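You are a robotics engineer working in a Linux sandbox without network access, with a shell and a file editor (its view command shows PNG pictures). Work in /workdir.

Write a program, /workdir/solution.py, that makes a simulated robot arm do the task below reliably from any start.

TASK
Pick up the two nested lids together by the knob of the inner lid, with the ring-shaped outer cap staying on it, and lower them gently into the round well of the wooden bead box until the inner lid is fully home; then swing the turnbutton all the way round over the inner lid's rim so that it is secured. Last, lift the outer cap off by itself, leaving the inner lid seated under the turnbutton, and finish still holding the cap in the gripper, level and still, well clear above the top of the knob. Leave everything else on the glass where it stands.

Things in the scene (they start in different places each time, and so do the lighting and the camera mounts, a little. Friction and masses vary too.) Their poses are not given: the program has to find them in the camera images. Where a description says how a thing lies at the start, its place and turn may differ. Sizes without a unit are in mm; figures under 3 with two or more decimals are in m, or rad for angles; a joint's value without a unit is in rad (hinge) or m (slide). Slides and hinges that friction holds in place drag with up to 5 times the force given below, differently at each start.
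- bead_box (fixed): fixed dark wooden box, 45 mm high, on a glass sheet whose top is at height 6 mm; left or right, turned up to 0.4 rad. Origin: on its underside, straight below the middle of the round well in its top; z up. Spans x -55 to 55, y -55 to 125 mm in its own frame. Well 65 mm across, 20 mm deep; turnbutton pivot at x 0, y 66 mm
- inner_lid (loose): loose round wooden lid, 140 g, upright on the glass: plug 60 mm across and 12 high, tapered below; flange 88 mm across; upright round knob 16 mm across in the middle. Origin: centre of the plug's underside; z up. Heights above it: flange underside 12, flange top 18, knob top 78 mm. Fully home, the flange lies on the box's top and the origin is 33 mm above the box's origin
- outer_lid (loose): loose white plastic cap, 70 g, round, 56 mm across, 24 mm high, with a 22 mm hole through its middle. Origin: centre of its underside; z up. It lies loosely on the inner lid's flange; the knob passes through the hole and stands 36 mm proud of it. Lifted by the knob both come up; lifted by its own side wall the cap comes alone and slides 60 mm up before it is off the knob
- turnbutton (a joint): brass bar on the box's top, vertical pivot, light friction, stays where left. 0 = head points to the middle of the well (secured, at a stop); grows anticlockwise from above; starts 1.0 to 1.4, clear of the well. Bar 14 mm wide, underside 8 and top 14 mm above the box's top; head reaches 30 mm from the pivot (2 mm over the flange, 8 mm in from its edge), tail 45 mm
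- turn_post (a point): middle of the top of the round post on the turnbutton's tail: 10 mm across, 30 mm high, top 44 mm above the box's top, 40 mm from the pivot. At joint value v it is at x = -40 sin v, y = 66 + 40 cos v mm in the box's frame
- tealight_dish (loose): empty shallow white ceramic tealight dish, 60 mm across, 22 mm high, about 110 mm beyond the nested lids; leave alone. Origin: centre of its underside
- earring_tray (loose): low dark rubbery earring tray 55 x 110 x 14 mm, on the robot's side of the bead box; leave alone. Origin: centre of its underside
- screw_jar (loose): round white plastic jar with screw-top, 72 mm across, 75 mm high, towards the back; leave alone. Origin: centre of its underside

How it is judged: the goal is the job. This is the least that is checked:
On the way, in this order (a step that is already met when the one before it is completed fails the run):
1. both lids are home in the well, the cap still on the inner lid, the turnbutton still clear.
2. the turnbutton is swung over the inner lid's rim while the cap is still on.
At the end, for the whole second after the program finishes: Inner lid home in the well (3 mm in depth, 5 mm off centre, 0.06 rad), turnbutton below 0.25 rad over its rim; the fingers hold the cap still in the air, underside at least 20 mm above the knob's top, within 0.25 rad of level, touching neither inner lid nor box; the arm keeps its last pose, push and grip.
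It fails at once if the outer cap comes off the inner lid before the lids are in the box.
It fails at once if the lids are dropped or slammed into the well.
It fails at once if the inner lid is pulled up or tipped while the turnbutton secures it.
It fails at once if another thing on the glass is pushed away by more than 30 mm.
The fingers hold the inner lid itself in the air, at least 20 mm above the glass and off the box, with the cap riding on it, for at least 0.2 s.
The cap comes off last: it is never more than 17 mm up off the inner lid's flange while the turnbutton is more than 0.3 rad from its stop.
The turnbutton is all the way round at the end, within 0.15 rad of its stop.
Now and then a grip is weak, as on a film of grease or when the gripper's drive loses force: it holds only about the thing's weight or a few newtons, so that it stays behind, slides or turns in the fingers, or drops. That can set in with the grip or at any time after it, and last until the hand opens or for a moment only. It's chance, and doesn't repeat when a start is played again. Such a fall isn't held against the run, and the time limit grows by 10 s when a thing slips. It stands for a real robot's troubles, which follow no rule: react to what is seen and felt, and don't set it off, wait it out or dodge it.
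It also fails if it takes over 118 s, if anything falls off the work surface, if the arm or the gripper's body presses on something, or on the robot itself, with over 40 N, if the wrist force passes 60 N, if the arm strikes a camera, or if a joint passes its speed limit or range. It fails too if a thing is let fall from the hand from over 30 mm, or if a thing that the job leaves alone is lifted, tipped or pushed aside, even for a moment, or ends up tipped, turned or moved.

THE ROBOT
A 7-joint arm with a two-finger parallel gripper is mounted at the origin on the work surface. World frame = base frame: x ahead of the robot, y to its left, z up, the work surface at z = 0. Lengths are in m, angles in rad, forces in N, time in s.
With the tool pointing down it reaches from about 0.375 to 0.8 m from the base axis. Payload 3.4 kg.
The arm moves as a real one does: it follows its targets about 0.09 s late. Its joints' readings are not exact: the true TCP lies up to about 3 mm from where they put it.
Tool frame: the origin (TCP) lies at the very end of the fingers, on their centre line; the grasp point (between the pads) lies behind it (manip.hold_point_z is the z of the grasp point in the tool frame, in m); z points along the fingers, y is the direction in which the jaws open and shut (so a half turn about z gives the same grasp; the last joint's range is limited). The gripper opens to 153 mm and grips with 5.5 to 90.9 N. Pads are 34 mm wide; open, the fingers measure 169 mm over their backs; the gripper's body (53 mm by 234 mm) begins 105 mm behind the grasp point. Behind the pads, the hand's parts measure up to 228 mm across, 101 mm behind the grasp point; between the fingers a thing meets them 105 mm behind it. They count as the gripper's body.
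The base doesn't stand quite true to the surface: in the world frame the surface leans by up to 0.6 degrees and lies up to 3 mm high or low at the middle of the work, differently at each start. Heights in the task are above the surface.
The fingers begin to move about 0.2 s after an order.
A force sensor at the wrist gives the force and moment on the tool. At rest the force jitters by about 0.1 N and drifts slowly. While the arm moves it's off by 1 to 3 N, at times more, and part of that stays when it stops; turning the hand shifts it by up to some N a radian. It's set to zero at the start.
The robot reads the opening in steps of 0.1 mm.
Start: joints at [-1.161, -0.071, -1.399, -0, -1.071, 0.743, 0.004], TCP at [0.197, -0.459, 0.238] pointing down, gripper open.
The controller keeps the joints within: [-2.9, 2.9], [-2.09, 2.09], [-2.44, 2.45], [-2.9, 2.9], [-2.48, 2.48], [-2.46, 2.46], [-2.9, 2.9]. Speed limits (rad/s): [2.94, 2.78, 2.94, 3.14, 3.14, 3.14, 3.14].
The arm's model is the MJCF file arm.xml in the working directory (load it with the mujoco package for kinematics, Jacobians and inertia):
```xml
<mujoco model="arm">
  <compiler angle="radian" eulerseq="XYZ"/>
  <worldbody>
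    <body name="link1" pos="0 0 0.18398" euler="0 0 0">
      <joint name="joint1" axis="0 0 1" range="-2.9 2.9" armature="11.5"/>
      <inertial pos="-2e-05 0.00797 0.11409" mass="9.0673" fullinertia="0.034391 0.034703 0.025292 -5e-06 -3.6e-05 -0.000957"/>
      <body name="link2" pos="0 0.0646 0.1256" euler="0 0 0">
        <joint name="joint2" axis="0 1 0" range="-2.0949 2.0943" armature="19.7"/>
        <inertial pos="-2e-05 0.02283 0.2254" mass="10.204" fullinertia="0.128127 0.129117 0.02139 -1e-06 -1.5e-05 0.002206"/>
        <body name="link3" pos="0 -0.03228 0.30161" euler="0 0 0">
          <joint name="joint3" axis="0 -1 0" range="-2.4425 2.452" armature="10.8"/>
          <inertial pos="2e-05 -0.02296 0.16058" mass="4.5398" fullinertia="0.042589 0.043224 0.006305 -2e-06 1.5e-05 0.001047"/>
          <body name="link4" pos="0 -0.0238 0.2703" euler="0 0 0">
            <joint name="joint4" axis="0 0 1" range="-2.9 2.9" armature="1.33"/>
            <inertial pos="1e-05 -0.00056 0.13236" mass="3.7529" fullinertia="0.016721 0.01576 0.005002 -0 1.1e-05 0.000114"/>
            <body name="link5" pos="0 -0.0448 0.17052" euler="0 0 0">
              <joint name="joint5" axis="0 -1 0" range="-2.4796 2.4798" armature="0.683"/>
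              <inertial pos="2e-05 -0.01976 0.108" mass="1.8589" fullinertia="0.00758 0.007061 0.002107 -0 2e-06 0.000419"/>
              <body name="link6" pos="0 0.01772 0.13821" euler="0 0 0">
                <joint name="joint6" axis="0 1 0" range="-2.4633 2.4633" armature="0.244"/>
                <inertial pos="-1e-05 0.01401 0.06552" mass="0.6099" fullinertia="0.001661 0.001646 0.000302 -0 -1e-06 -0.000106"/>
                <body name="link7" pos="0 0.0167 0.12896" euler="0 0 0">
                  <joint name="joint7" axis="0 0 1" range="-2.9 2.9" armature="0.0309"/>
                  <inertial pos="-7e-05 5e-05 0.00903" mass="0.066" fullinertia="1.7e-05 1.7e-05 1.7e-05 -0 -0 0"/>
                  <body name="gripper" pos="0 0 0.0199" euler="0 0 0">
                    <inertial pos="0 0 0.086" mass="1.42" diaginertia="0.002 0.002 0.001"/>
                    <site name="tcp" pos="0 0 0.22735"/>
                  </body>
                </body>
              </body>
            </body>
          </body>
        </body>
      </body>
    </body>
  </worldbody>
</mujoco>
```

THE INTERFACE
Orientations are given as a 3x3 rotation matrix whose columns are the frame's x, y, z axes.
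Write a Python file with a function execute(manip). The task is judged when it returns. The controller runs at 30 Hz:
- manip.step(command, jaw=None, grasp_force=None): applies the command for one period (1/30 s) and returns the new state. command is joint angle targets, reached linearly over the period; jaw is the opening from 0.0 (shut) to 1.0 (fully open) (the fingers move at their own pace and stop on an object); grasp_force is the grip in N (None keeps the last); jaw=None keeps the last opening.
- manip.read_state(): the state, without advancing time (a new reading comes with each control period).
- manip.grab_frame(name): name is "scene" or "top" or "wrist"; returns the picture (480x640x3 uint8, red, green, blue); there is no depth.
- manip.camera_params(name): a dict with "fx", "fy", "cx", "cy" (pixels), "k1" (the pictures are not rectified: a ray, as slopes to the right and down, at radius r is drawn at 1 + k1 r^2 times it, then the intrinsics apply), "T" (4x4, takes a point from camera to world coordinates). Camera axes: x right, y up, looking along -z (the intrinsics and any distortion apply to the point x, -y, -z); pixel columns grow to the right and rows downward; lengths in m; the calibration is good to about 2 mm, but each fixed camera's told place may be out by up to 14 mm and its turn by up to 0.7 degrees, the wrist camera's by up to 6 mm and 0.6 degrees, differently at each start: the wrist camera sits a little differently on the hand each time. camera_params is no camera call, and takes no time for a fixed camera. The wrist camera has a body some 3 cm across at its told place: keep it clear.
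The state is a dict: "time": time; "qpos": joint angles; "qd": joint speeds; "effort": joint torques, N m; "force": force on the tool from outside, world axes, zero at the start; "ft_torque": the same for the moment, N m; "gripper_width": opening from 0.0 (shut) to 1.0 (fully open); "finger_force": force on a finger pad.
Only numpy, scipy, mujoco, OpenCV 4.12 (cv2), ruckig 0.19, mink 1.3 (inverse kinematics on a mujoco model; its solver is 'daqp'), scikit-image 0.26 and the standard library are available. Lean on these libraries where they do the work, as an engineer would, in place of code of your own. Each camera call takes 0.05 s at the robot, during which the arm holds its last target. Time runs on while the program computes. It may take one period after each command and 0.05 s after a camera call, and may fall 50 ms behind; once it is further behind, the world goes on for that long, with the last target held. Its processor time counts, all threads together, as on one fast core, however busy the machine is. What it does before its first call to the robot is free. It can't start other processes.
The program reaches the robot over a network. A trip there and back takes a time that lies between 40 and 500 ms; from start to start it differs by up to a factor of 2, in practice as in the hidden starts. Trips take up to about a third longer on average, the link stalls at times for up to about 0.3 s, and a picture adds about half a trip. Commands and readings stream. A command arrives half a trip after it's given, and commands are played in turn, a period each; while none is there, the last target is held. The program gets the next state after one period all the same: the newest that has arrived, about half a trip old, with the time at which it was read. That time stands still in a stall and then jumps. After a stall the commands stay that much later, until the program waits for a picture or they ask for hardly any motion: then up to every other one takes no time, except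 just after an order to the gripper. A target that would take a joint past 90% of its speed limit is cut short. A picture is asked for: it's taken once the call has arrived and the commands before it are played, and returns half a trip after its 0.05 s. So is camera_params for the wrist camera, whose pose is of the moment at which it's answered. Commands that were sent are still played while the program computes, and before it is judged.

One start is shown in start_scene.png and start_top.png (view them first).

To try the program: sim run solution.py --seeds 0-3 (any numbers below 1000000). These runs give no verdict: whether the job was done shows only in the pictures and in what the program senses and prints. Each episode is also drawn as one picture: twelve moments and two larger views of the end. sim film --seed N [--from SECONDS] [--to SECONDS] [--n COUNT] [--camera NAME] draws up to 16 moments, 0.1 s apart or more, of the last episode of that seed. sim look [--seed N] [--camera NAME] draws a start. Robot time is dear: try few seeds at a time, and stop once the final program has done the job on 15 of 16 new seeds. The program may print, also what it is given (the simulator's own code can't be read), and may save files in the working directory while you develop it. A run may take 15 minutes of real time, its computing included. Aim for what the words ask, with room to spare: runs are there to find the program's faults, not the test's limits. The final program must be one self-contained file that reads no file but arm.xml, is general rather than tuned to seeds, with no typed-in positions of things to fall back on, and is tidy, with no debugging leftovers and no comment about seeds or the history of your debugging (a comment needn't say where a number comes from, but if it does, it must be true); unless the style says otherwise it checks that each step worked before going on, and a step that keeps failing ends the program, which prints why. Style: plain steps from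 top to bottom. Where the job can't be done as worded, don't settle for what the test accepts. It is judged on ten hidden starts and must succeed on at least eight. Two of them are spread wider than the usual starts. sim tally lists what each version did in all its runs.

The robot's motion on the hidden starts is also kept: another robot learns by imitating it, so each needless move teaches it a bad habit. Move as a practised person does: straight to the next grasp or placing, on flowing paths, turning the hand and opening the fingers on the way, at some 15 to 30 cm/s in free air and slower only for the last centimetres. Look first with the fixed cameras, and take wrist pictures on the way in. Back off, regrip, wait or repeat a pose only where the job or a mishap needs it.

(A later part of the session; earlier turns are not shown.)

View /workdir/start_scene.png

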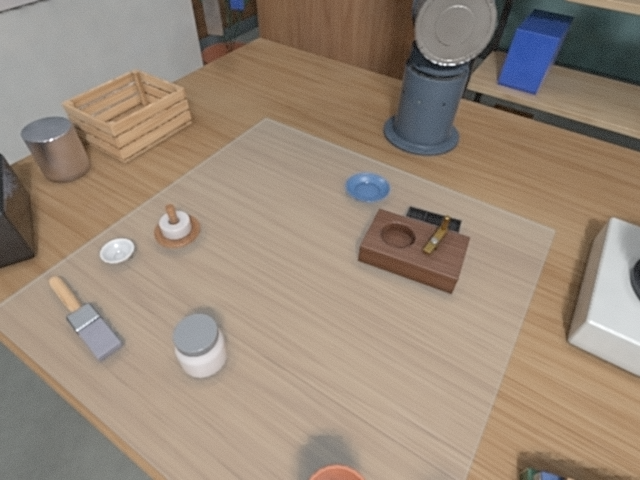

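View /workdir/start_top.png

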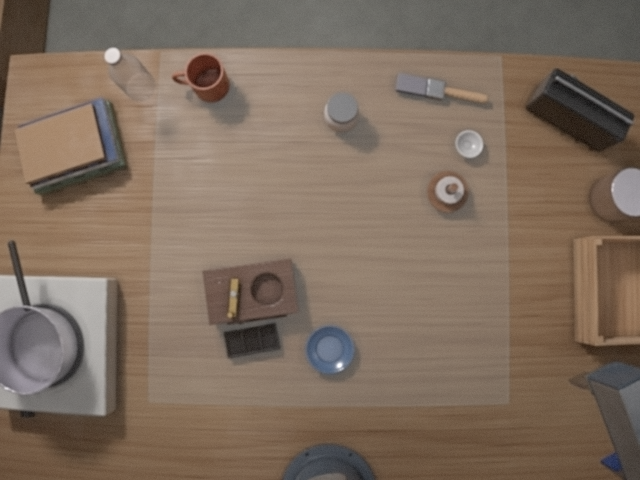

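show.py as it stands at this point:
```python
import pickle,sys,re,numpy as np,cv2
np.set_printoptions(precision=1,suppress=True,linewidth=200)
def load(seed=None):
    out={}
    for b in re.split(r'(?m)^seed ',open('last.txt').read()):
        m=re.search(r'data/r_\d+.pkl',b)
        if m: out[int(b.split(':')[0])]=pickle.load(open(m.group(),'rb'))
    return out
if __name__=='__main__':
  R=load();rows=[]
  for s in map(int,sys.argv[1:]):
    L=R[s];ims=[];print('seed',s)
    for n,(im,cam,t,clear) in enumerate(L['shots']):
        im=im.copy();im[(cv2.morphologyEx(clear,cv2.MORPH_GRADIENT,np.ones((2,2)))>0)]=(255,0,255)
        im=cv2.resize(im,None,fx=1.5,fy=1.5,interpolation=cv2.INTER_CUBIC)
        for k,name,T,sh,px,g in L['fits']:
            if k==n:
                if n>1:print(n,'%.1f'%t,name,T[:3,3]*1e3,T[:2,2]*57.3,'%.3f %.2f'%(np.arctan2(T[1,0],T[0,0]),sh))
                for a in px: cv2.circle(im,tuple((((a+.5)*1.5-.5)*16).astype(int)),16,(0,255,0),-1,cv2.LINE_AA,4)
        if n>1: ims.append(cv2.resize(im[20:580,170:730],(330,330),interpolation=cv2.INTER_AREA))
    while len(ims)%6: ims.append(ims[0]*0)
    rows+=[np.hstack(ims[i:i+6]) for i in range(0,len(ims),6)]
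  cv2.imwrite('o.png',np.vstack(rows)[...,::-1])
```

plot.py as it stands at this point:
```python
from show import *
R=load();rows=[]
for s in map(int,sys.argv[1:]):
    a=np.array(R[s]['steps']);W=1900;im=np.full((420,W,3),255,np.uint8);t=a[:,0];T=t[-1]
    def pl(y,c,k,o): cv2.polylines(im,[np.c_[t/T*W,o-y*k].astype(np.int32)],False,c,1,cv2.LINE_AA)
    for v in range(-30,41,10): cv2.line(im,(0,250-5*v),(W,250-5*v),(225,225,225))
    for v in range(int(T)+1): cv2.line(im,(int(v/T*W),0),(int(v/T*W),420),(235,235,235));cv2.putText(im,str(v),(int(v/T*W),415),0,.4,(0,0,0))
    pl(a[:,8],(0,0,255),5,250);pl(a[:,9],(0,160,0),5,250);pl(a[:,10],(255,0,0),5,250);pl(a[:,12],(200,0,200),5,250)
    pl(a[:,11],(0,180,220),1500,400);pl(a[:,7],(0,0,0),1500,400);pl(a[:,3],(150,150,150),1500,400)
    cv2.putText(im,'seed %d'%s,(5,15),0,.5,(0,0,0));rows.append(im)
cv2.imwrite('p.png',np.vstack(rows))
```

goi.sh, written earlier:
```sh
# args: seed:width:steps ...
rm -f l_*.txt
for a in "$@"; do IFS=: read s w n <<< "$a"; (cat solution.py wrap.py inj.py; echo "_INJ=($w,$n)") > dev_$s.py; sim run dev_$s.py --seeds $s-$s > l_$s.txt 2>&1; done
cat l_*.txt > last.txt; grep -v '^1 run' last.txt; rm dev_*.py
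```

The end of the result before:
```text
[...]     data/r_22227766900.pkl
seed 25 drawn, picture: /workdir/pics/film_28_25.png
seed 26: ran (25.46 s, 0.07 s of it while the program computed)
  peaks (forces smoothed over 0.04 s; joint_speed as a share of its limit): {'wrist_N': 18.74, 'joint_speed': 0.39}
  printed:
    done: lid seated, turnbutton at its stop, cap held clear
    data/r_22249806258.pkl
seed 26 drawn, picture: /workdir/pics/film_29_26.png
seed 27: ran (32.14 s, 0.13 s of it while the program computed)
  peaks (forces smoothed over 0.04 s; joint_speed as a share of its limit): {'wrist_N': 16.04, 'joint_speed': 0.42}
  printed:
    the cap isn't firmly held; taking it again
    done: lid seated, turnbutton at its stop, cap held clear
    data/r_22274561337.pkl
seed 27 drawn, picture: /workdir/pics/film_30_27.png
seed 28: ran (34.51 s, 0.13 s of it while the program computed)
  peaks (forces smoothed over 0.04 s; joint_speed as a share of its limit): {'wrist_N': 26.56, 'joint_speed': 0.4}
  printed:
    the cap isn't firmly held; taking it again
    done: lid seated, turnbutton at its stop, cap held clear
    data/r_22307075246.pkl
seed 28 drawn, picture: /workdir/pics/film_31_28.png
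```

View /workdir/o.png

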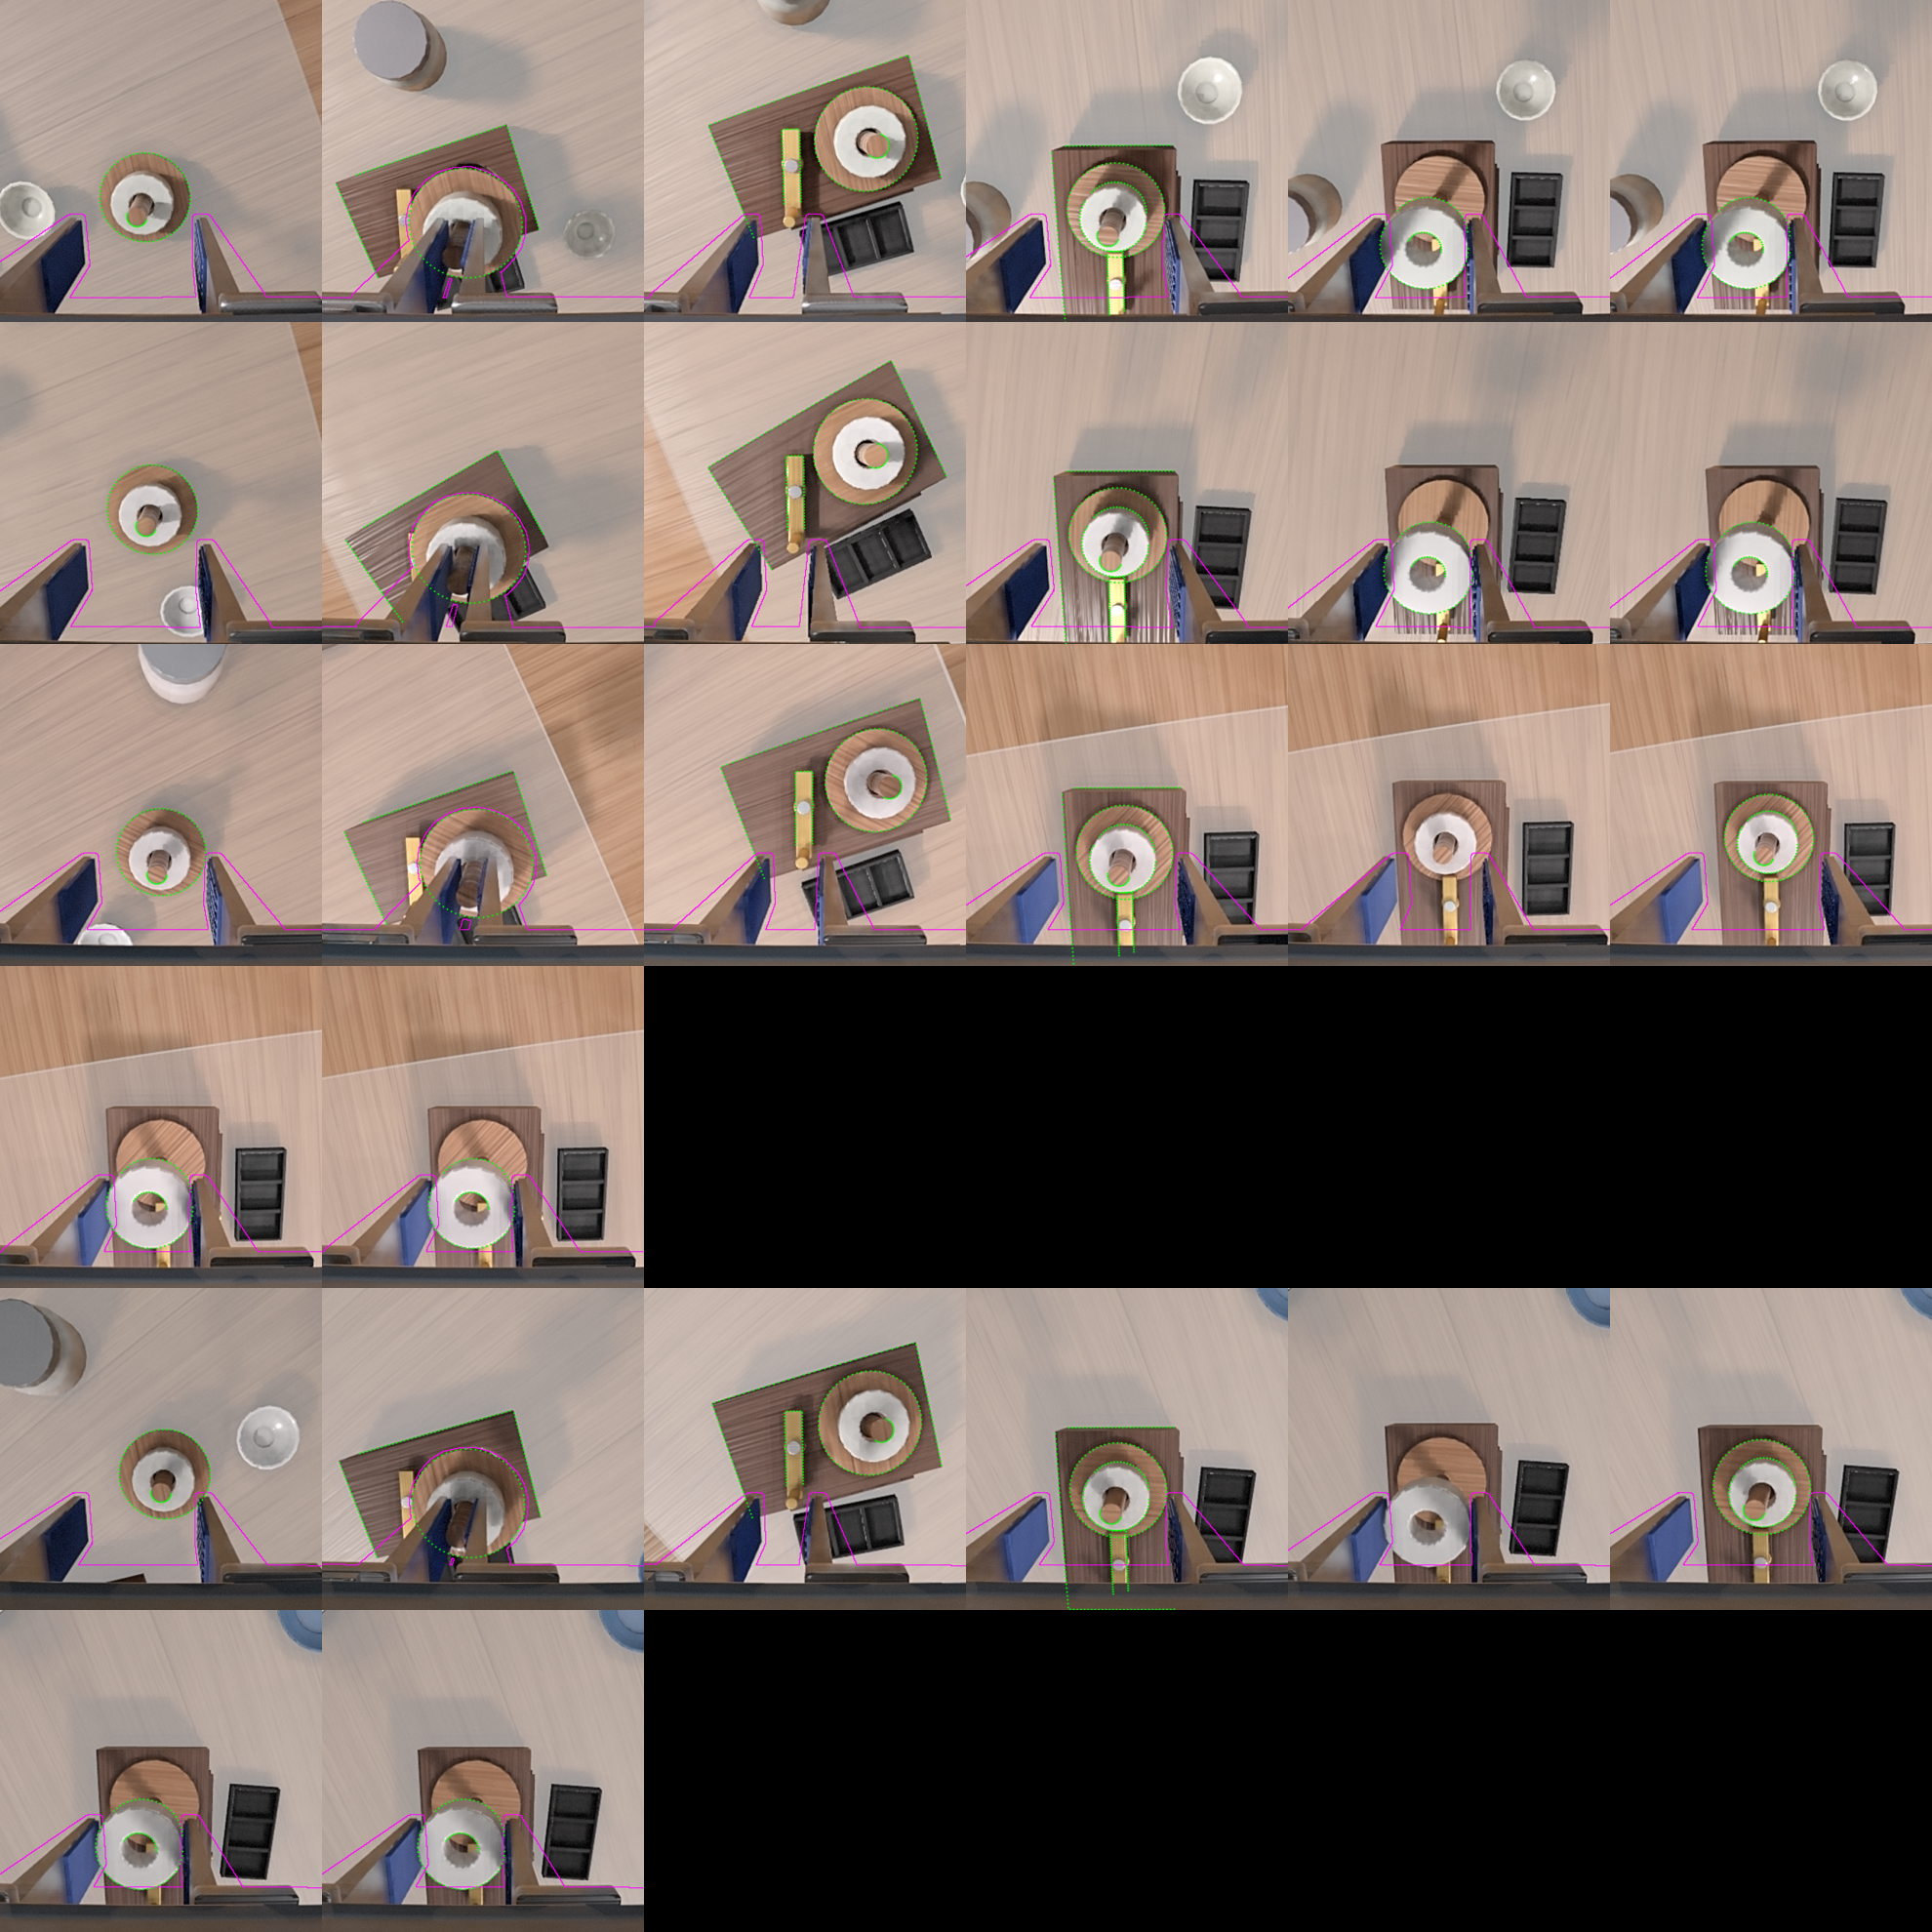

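```bash
cd /workdir; cat > inj.py <<'E'
_st2=Robot.step;_S={'n':None,'cap':False}
def _s3(self,pose,jaw=None,force=None):
    w,d=_INJ
    if w<.03:
        b=[f[2] for f in _L['fits'] if f[1]=='box_outline'][0]
        if _S['n'] is None and self.holds(.016) and pose[2]>.15 and np.linalg.norm(pose[:2]-b[:2,3])<d: _S['n']=0;jaw=.019
        elif _S['n'] is not None:
            _S['n']+=1
            if _S['n']==5: jaw=.004
    _st2(self,pose,jaw,force)
Robot.step=_s3
_chw=cap_hangs_well
def cap_hangs_well(robot,k):
    w,d=_INJ
    if w>.03 and not _S['cap']:
        _S['cap']=True
        robot.move((robot.pose+[d*.7,-d*.7,0,0,0,0],.1,0));robot.step(robot.pose,.059);robot.wait(lambda:False,.25);robot.step(robot.pose,.044);robot.wait(lambda:False,.9)
        return False
    return _chw(robot,k)
E
bash goi.sh 25:.016:.13 27:.016:.16 26:.016:.08 29:.056:.007 30:.056:.014; python show.py 25 26 27 29 30 >fits.txt
```

View /workdir/o.png

```text
seed 25: ran (18.72 s, 2.02 s of it while the program computed)
  peaks (forces smoothed over 0.04 s; joint_speed as a share of its limit): {'wrist_N': 3.88, 'joint_speed': 0.2}
  printed:
    the lids aren't home; looking for them to take them again
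    stopped: the lids fell, and I can't find them standing anywhere
    data/r_22359378186.pkl
seed 25 drawn, picture: /workdir/pics/film_32_25.png
seed 26: ran (34.19 s, 1.46 s of it while the program computed)
  peaks (forces smoothed over 0.04 s; joint_speed as a share of its limit): {'wrist_N': 21.78, 'joint_speed': 0.4}
  printed:
    the lids aren't home; looking for them to take them again
    done: lid seated, turnbutton at its stop, cap held clear
    data/r_22431786187.pkl
seed 26 drawn, picture: /workdir/pics/film_34_26.png
seed 27: ran (40.5 s, 1.75 s of it while the program computed)
  peaks (forces smoothed over 0.04 s; joint_speed as a share of its limit): {'wrist_N': 7.63, 'joint_speed': 0.42}
  printed:
    the lids aren't home; looking for them to take them again
    the lids aren't home; looking for them to take them again
    done: lid seated, turnbutton at its stop, cap held clear
    data/r_22380578739.pkl
seed 27 drawn, picture: /workdir/pics/film_33_27.png
seed 29: ran (30.61 s, 0.51 s of it while the program computed)
  peaks (forces smoothed over 0.04 s; joint_speed as a share of its limit): {'wrist_N': 24.01, 'joint_speed': 0.4}
  printed:
    the cap isn't firmly held; taking it again
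    stopped: the cap fell, and I can't find it lying where it can be gripped
    data/r_22480467750.pkl
seed 29 drawn, picture: /workdir/pics/film_35_29.png
seed 30: ran (29.8 s, 0.57 s of it while the program computed)
  peaks (forces smoothed over 0.04 s; joint_speed as a share of its limit): {'wrist_N': 19.28, 'joint_speed': 0.4}
  printed:
    the cap isn't firmly held; taking it again
    stopped: the cap fell, and I can't find it lying where it can be gripped
    data/r_22515154688.pkl
seed 30 drawn, picture: /workdir/pics/film_36_30.png
```

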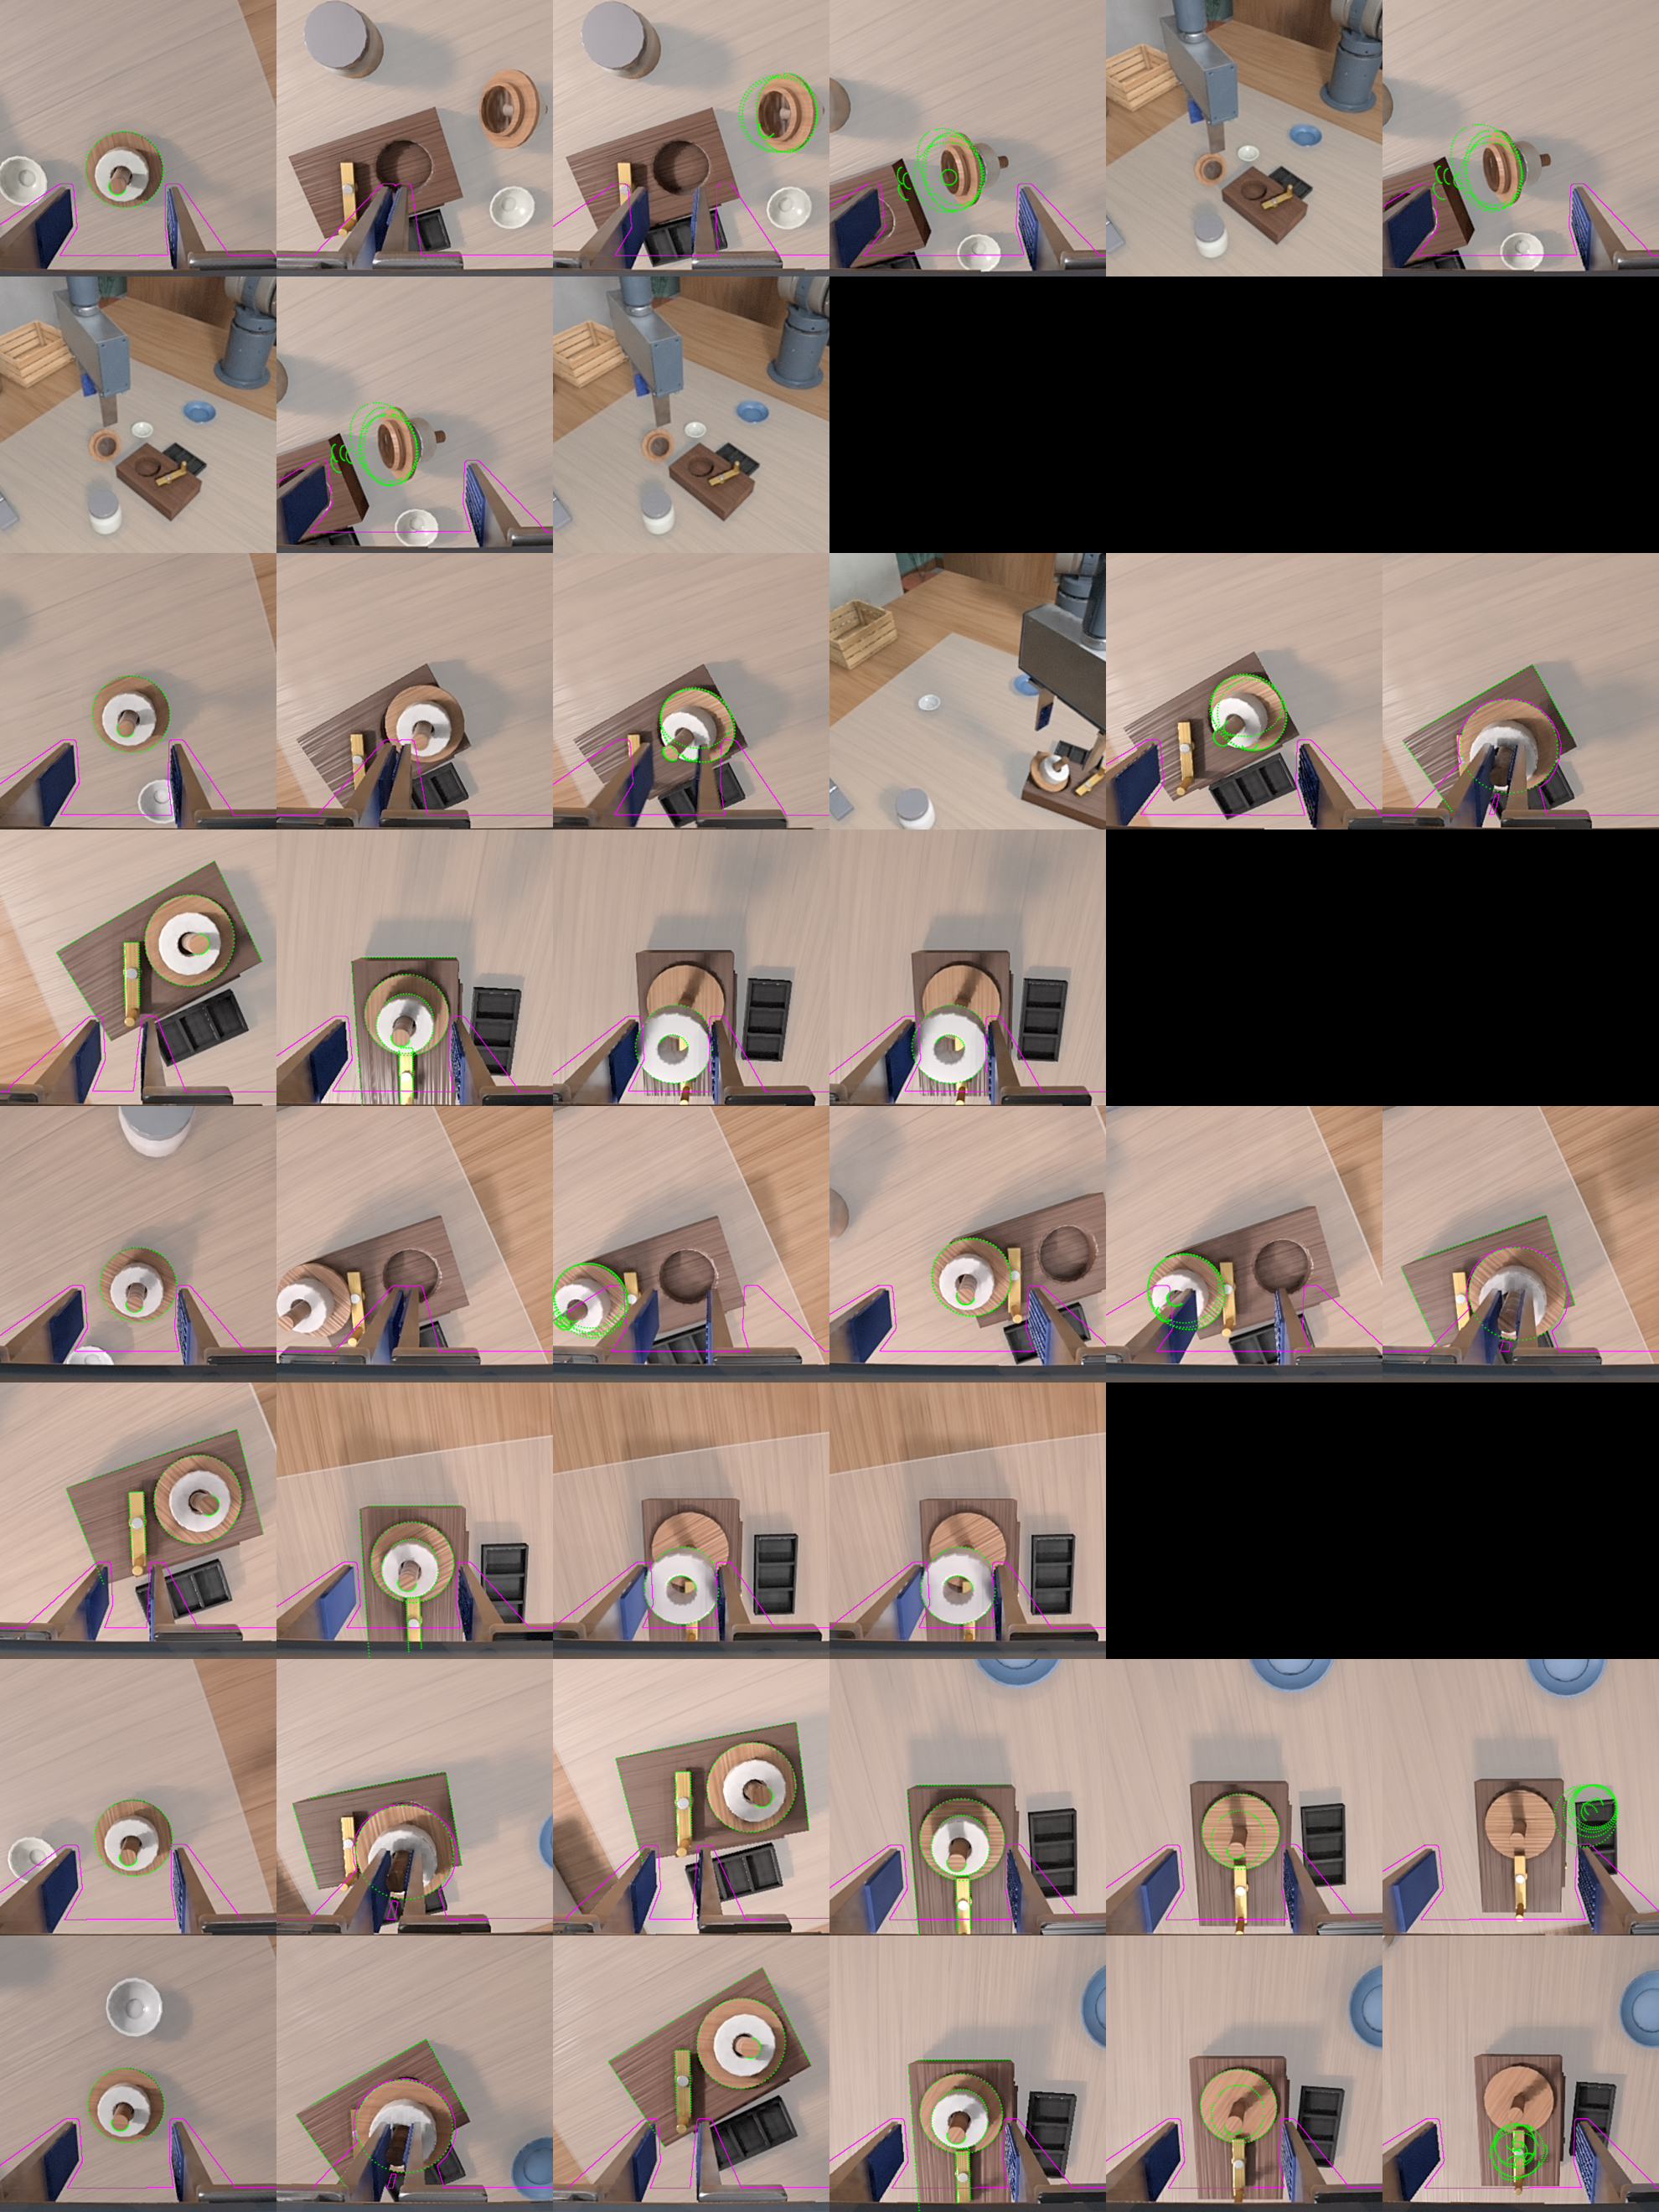

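```bash
cd /workdir; python plot.py 27 26; python -c "
import cv2,numpy as np
cv2.imwrite('o.png',np.vstack([cv2.imread('pics/film_35_29.png')[450:],cv2.imread('pics/film_36_30.png')[450:]]))"; grep -A28 'seed 27' fits.txt
```

View /workdir/o.png

View /workdir/p.png

```text
seed 27
2 4.5 lid_outline [612.4  79.9   8.2] [0.1 0. ] -0.000 0.86
4 11.0 lid_outline [ 615.6 -132.4    9.9] [-3.5 -5.5] -0.003 0.59
4 11.0 lid_outline [ 613.8 -146.4   34.1] [-1.6 -1.8] -0.000 0.58
4 11.0 lid_outline [ 613.4 -152.    43.4] [-1.   0.9] 0.000 0.62
4 11.0 lid_outline [ 611.6 -153.8   49.8] [5.  0.1] -0.008 0.56
5 13.2 lid_outline [ 611.3 -158.1   52. ] [0.7 2.1] -0.000 0.75
5 13.2 lid_outline [ 611.6 -158.2   52.9] [0.6 2.1] -0.000 0.83
5 13.2 lid_outline [ 611.6 -158.2   52.7] [0.6 2.1] -0.000 0.84
5 13.2 lid_outline [ 611.6 -158.2   52.9] [0.6 2.1] -0.000 0.84
6 18.1 lid_outline [ 609.9 -140.6   16.1] [ 3.5 -9. ] -0.003 0.43
6 18.1 lid_outline [ 609.  -147.7   35.4] [  6.1 -11.4] -0.003 0.39
6 18.1 lid_outline [ 610.4 -158.    53. ] [1.2 2.7] -0.000 0.67
6 18.1 lid_outline [ 610.4 -158.    53.1] [1.5 2.7] -0.001 0.66
7 23.4 flange_outline [ 584.  -271.5  109.9] [0.5 3. ] 0.001 0.78
7 23.4 box_outline [ 585.5 -265.3    7.7] [-0. -0.] -0.141 1.00
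8 27.9 box_outline [ 585.1 -267.2    7.4] [-0. -0.] -0.144 1.00
8 27.9 lid_outline [ 586.1 -265.2   40.6] [0.1 0.1] -0.144 1.00
8 27.9 bar_outline [ 594.  -201.6   52.3] [-0. -0.] 1.136 0.89
9 33.9 box_outline [ 585.2 -264.2    7.4] [-0. -0.] -0.141 1.00
9 33.9 bar_outline [ 594.9 -196.1   52.4] [-0. -0.] -0.120 0.77
9 33.9 lid_outline [ 586.6 -261.9   39.2] [ 0.3 -1.1] -0.141 0.97
9 33.9 cap_outline [ 587.8 -260.7   55. ] [ 0.1 -1.3] -0.141 0.95
10 37.5 ring_outline [ 586.4 -262.   150.1] [-0.6 -1.2] -0.000 0.97
11 38.4 ring_outline [ 587.  -262.4  150.7] [-0.7 -1.2] -0.000 0.88
seed 29
2 3.9 lid_outline [ 514.9 -249.8    9.4] [0.3 0.5] -0.000 0.91
3 9.3 flange_outline [387.3 188.4 109.6] [0.  0.9] -0.002 0.74
3 9.3 box_outline [391.5 190.1   3.2] [-0.  0.] -0.192 1.00
```

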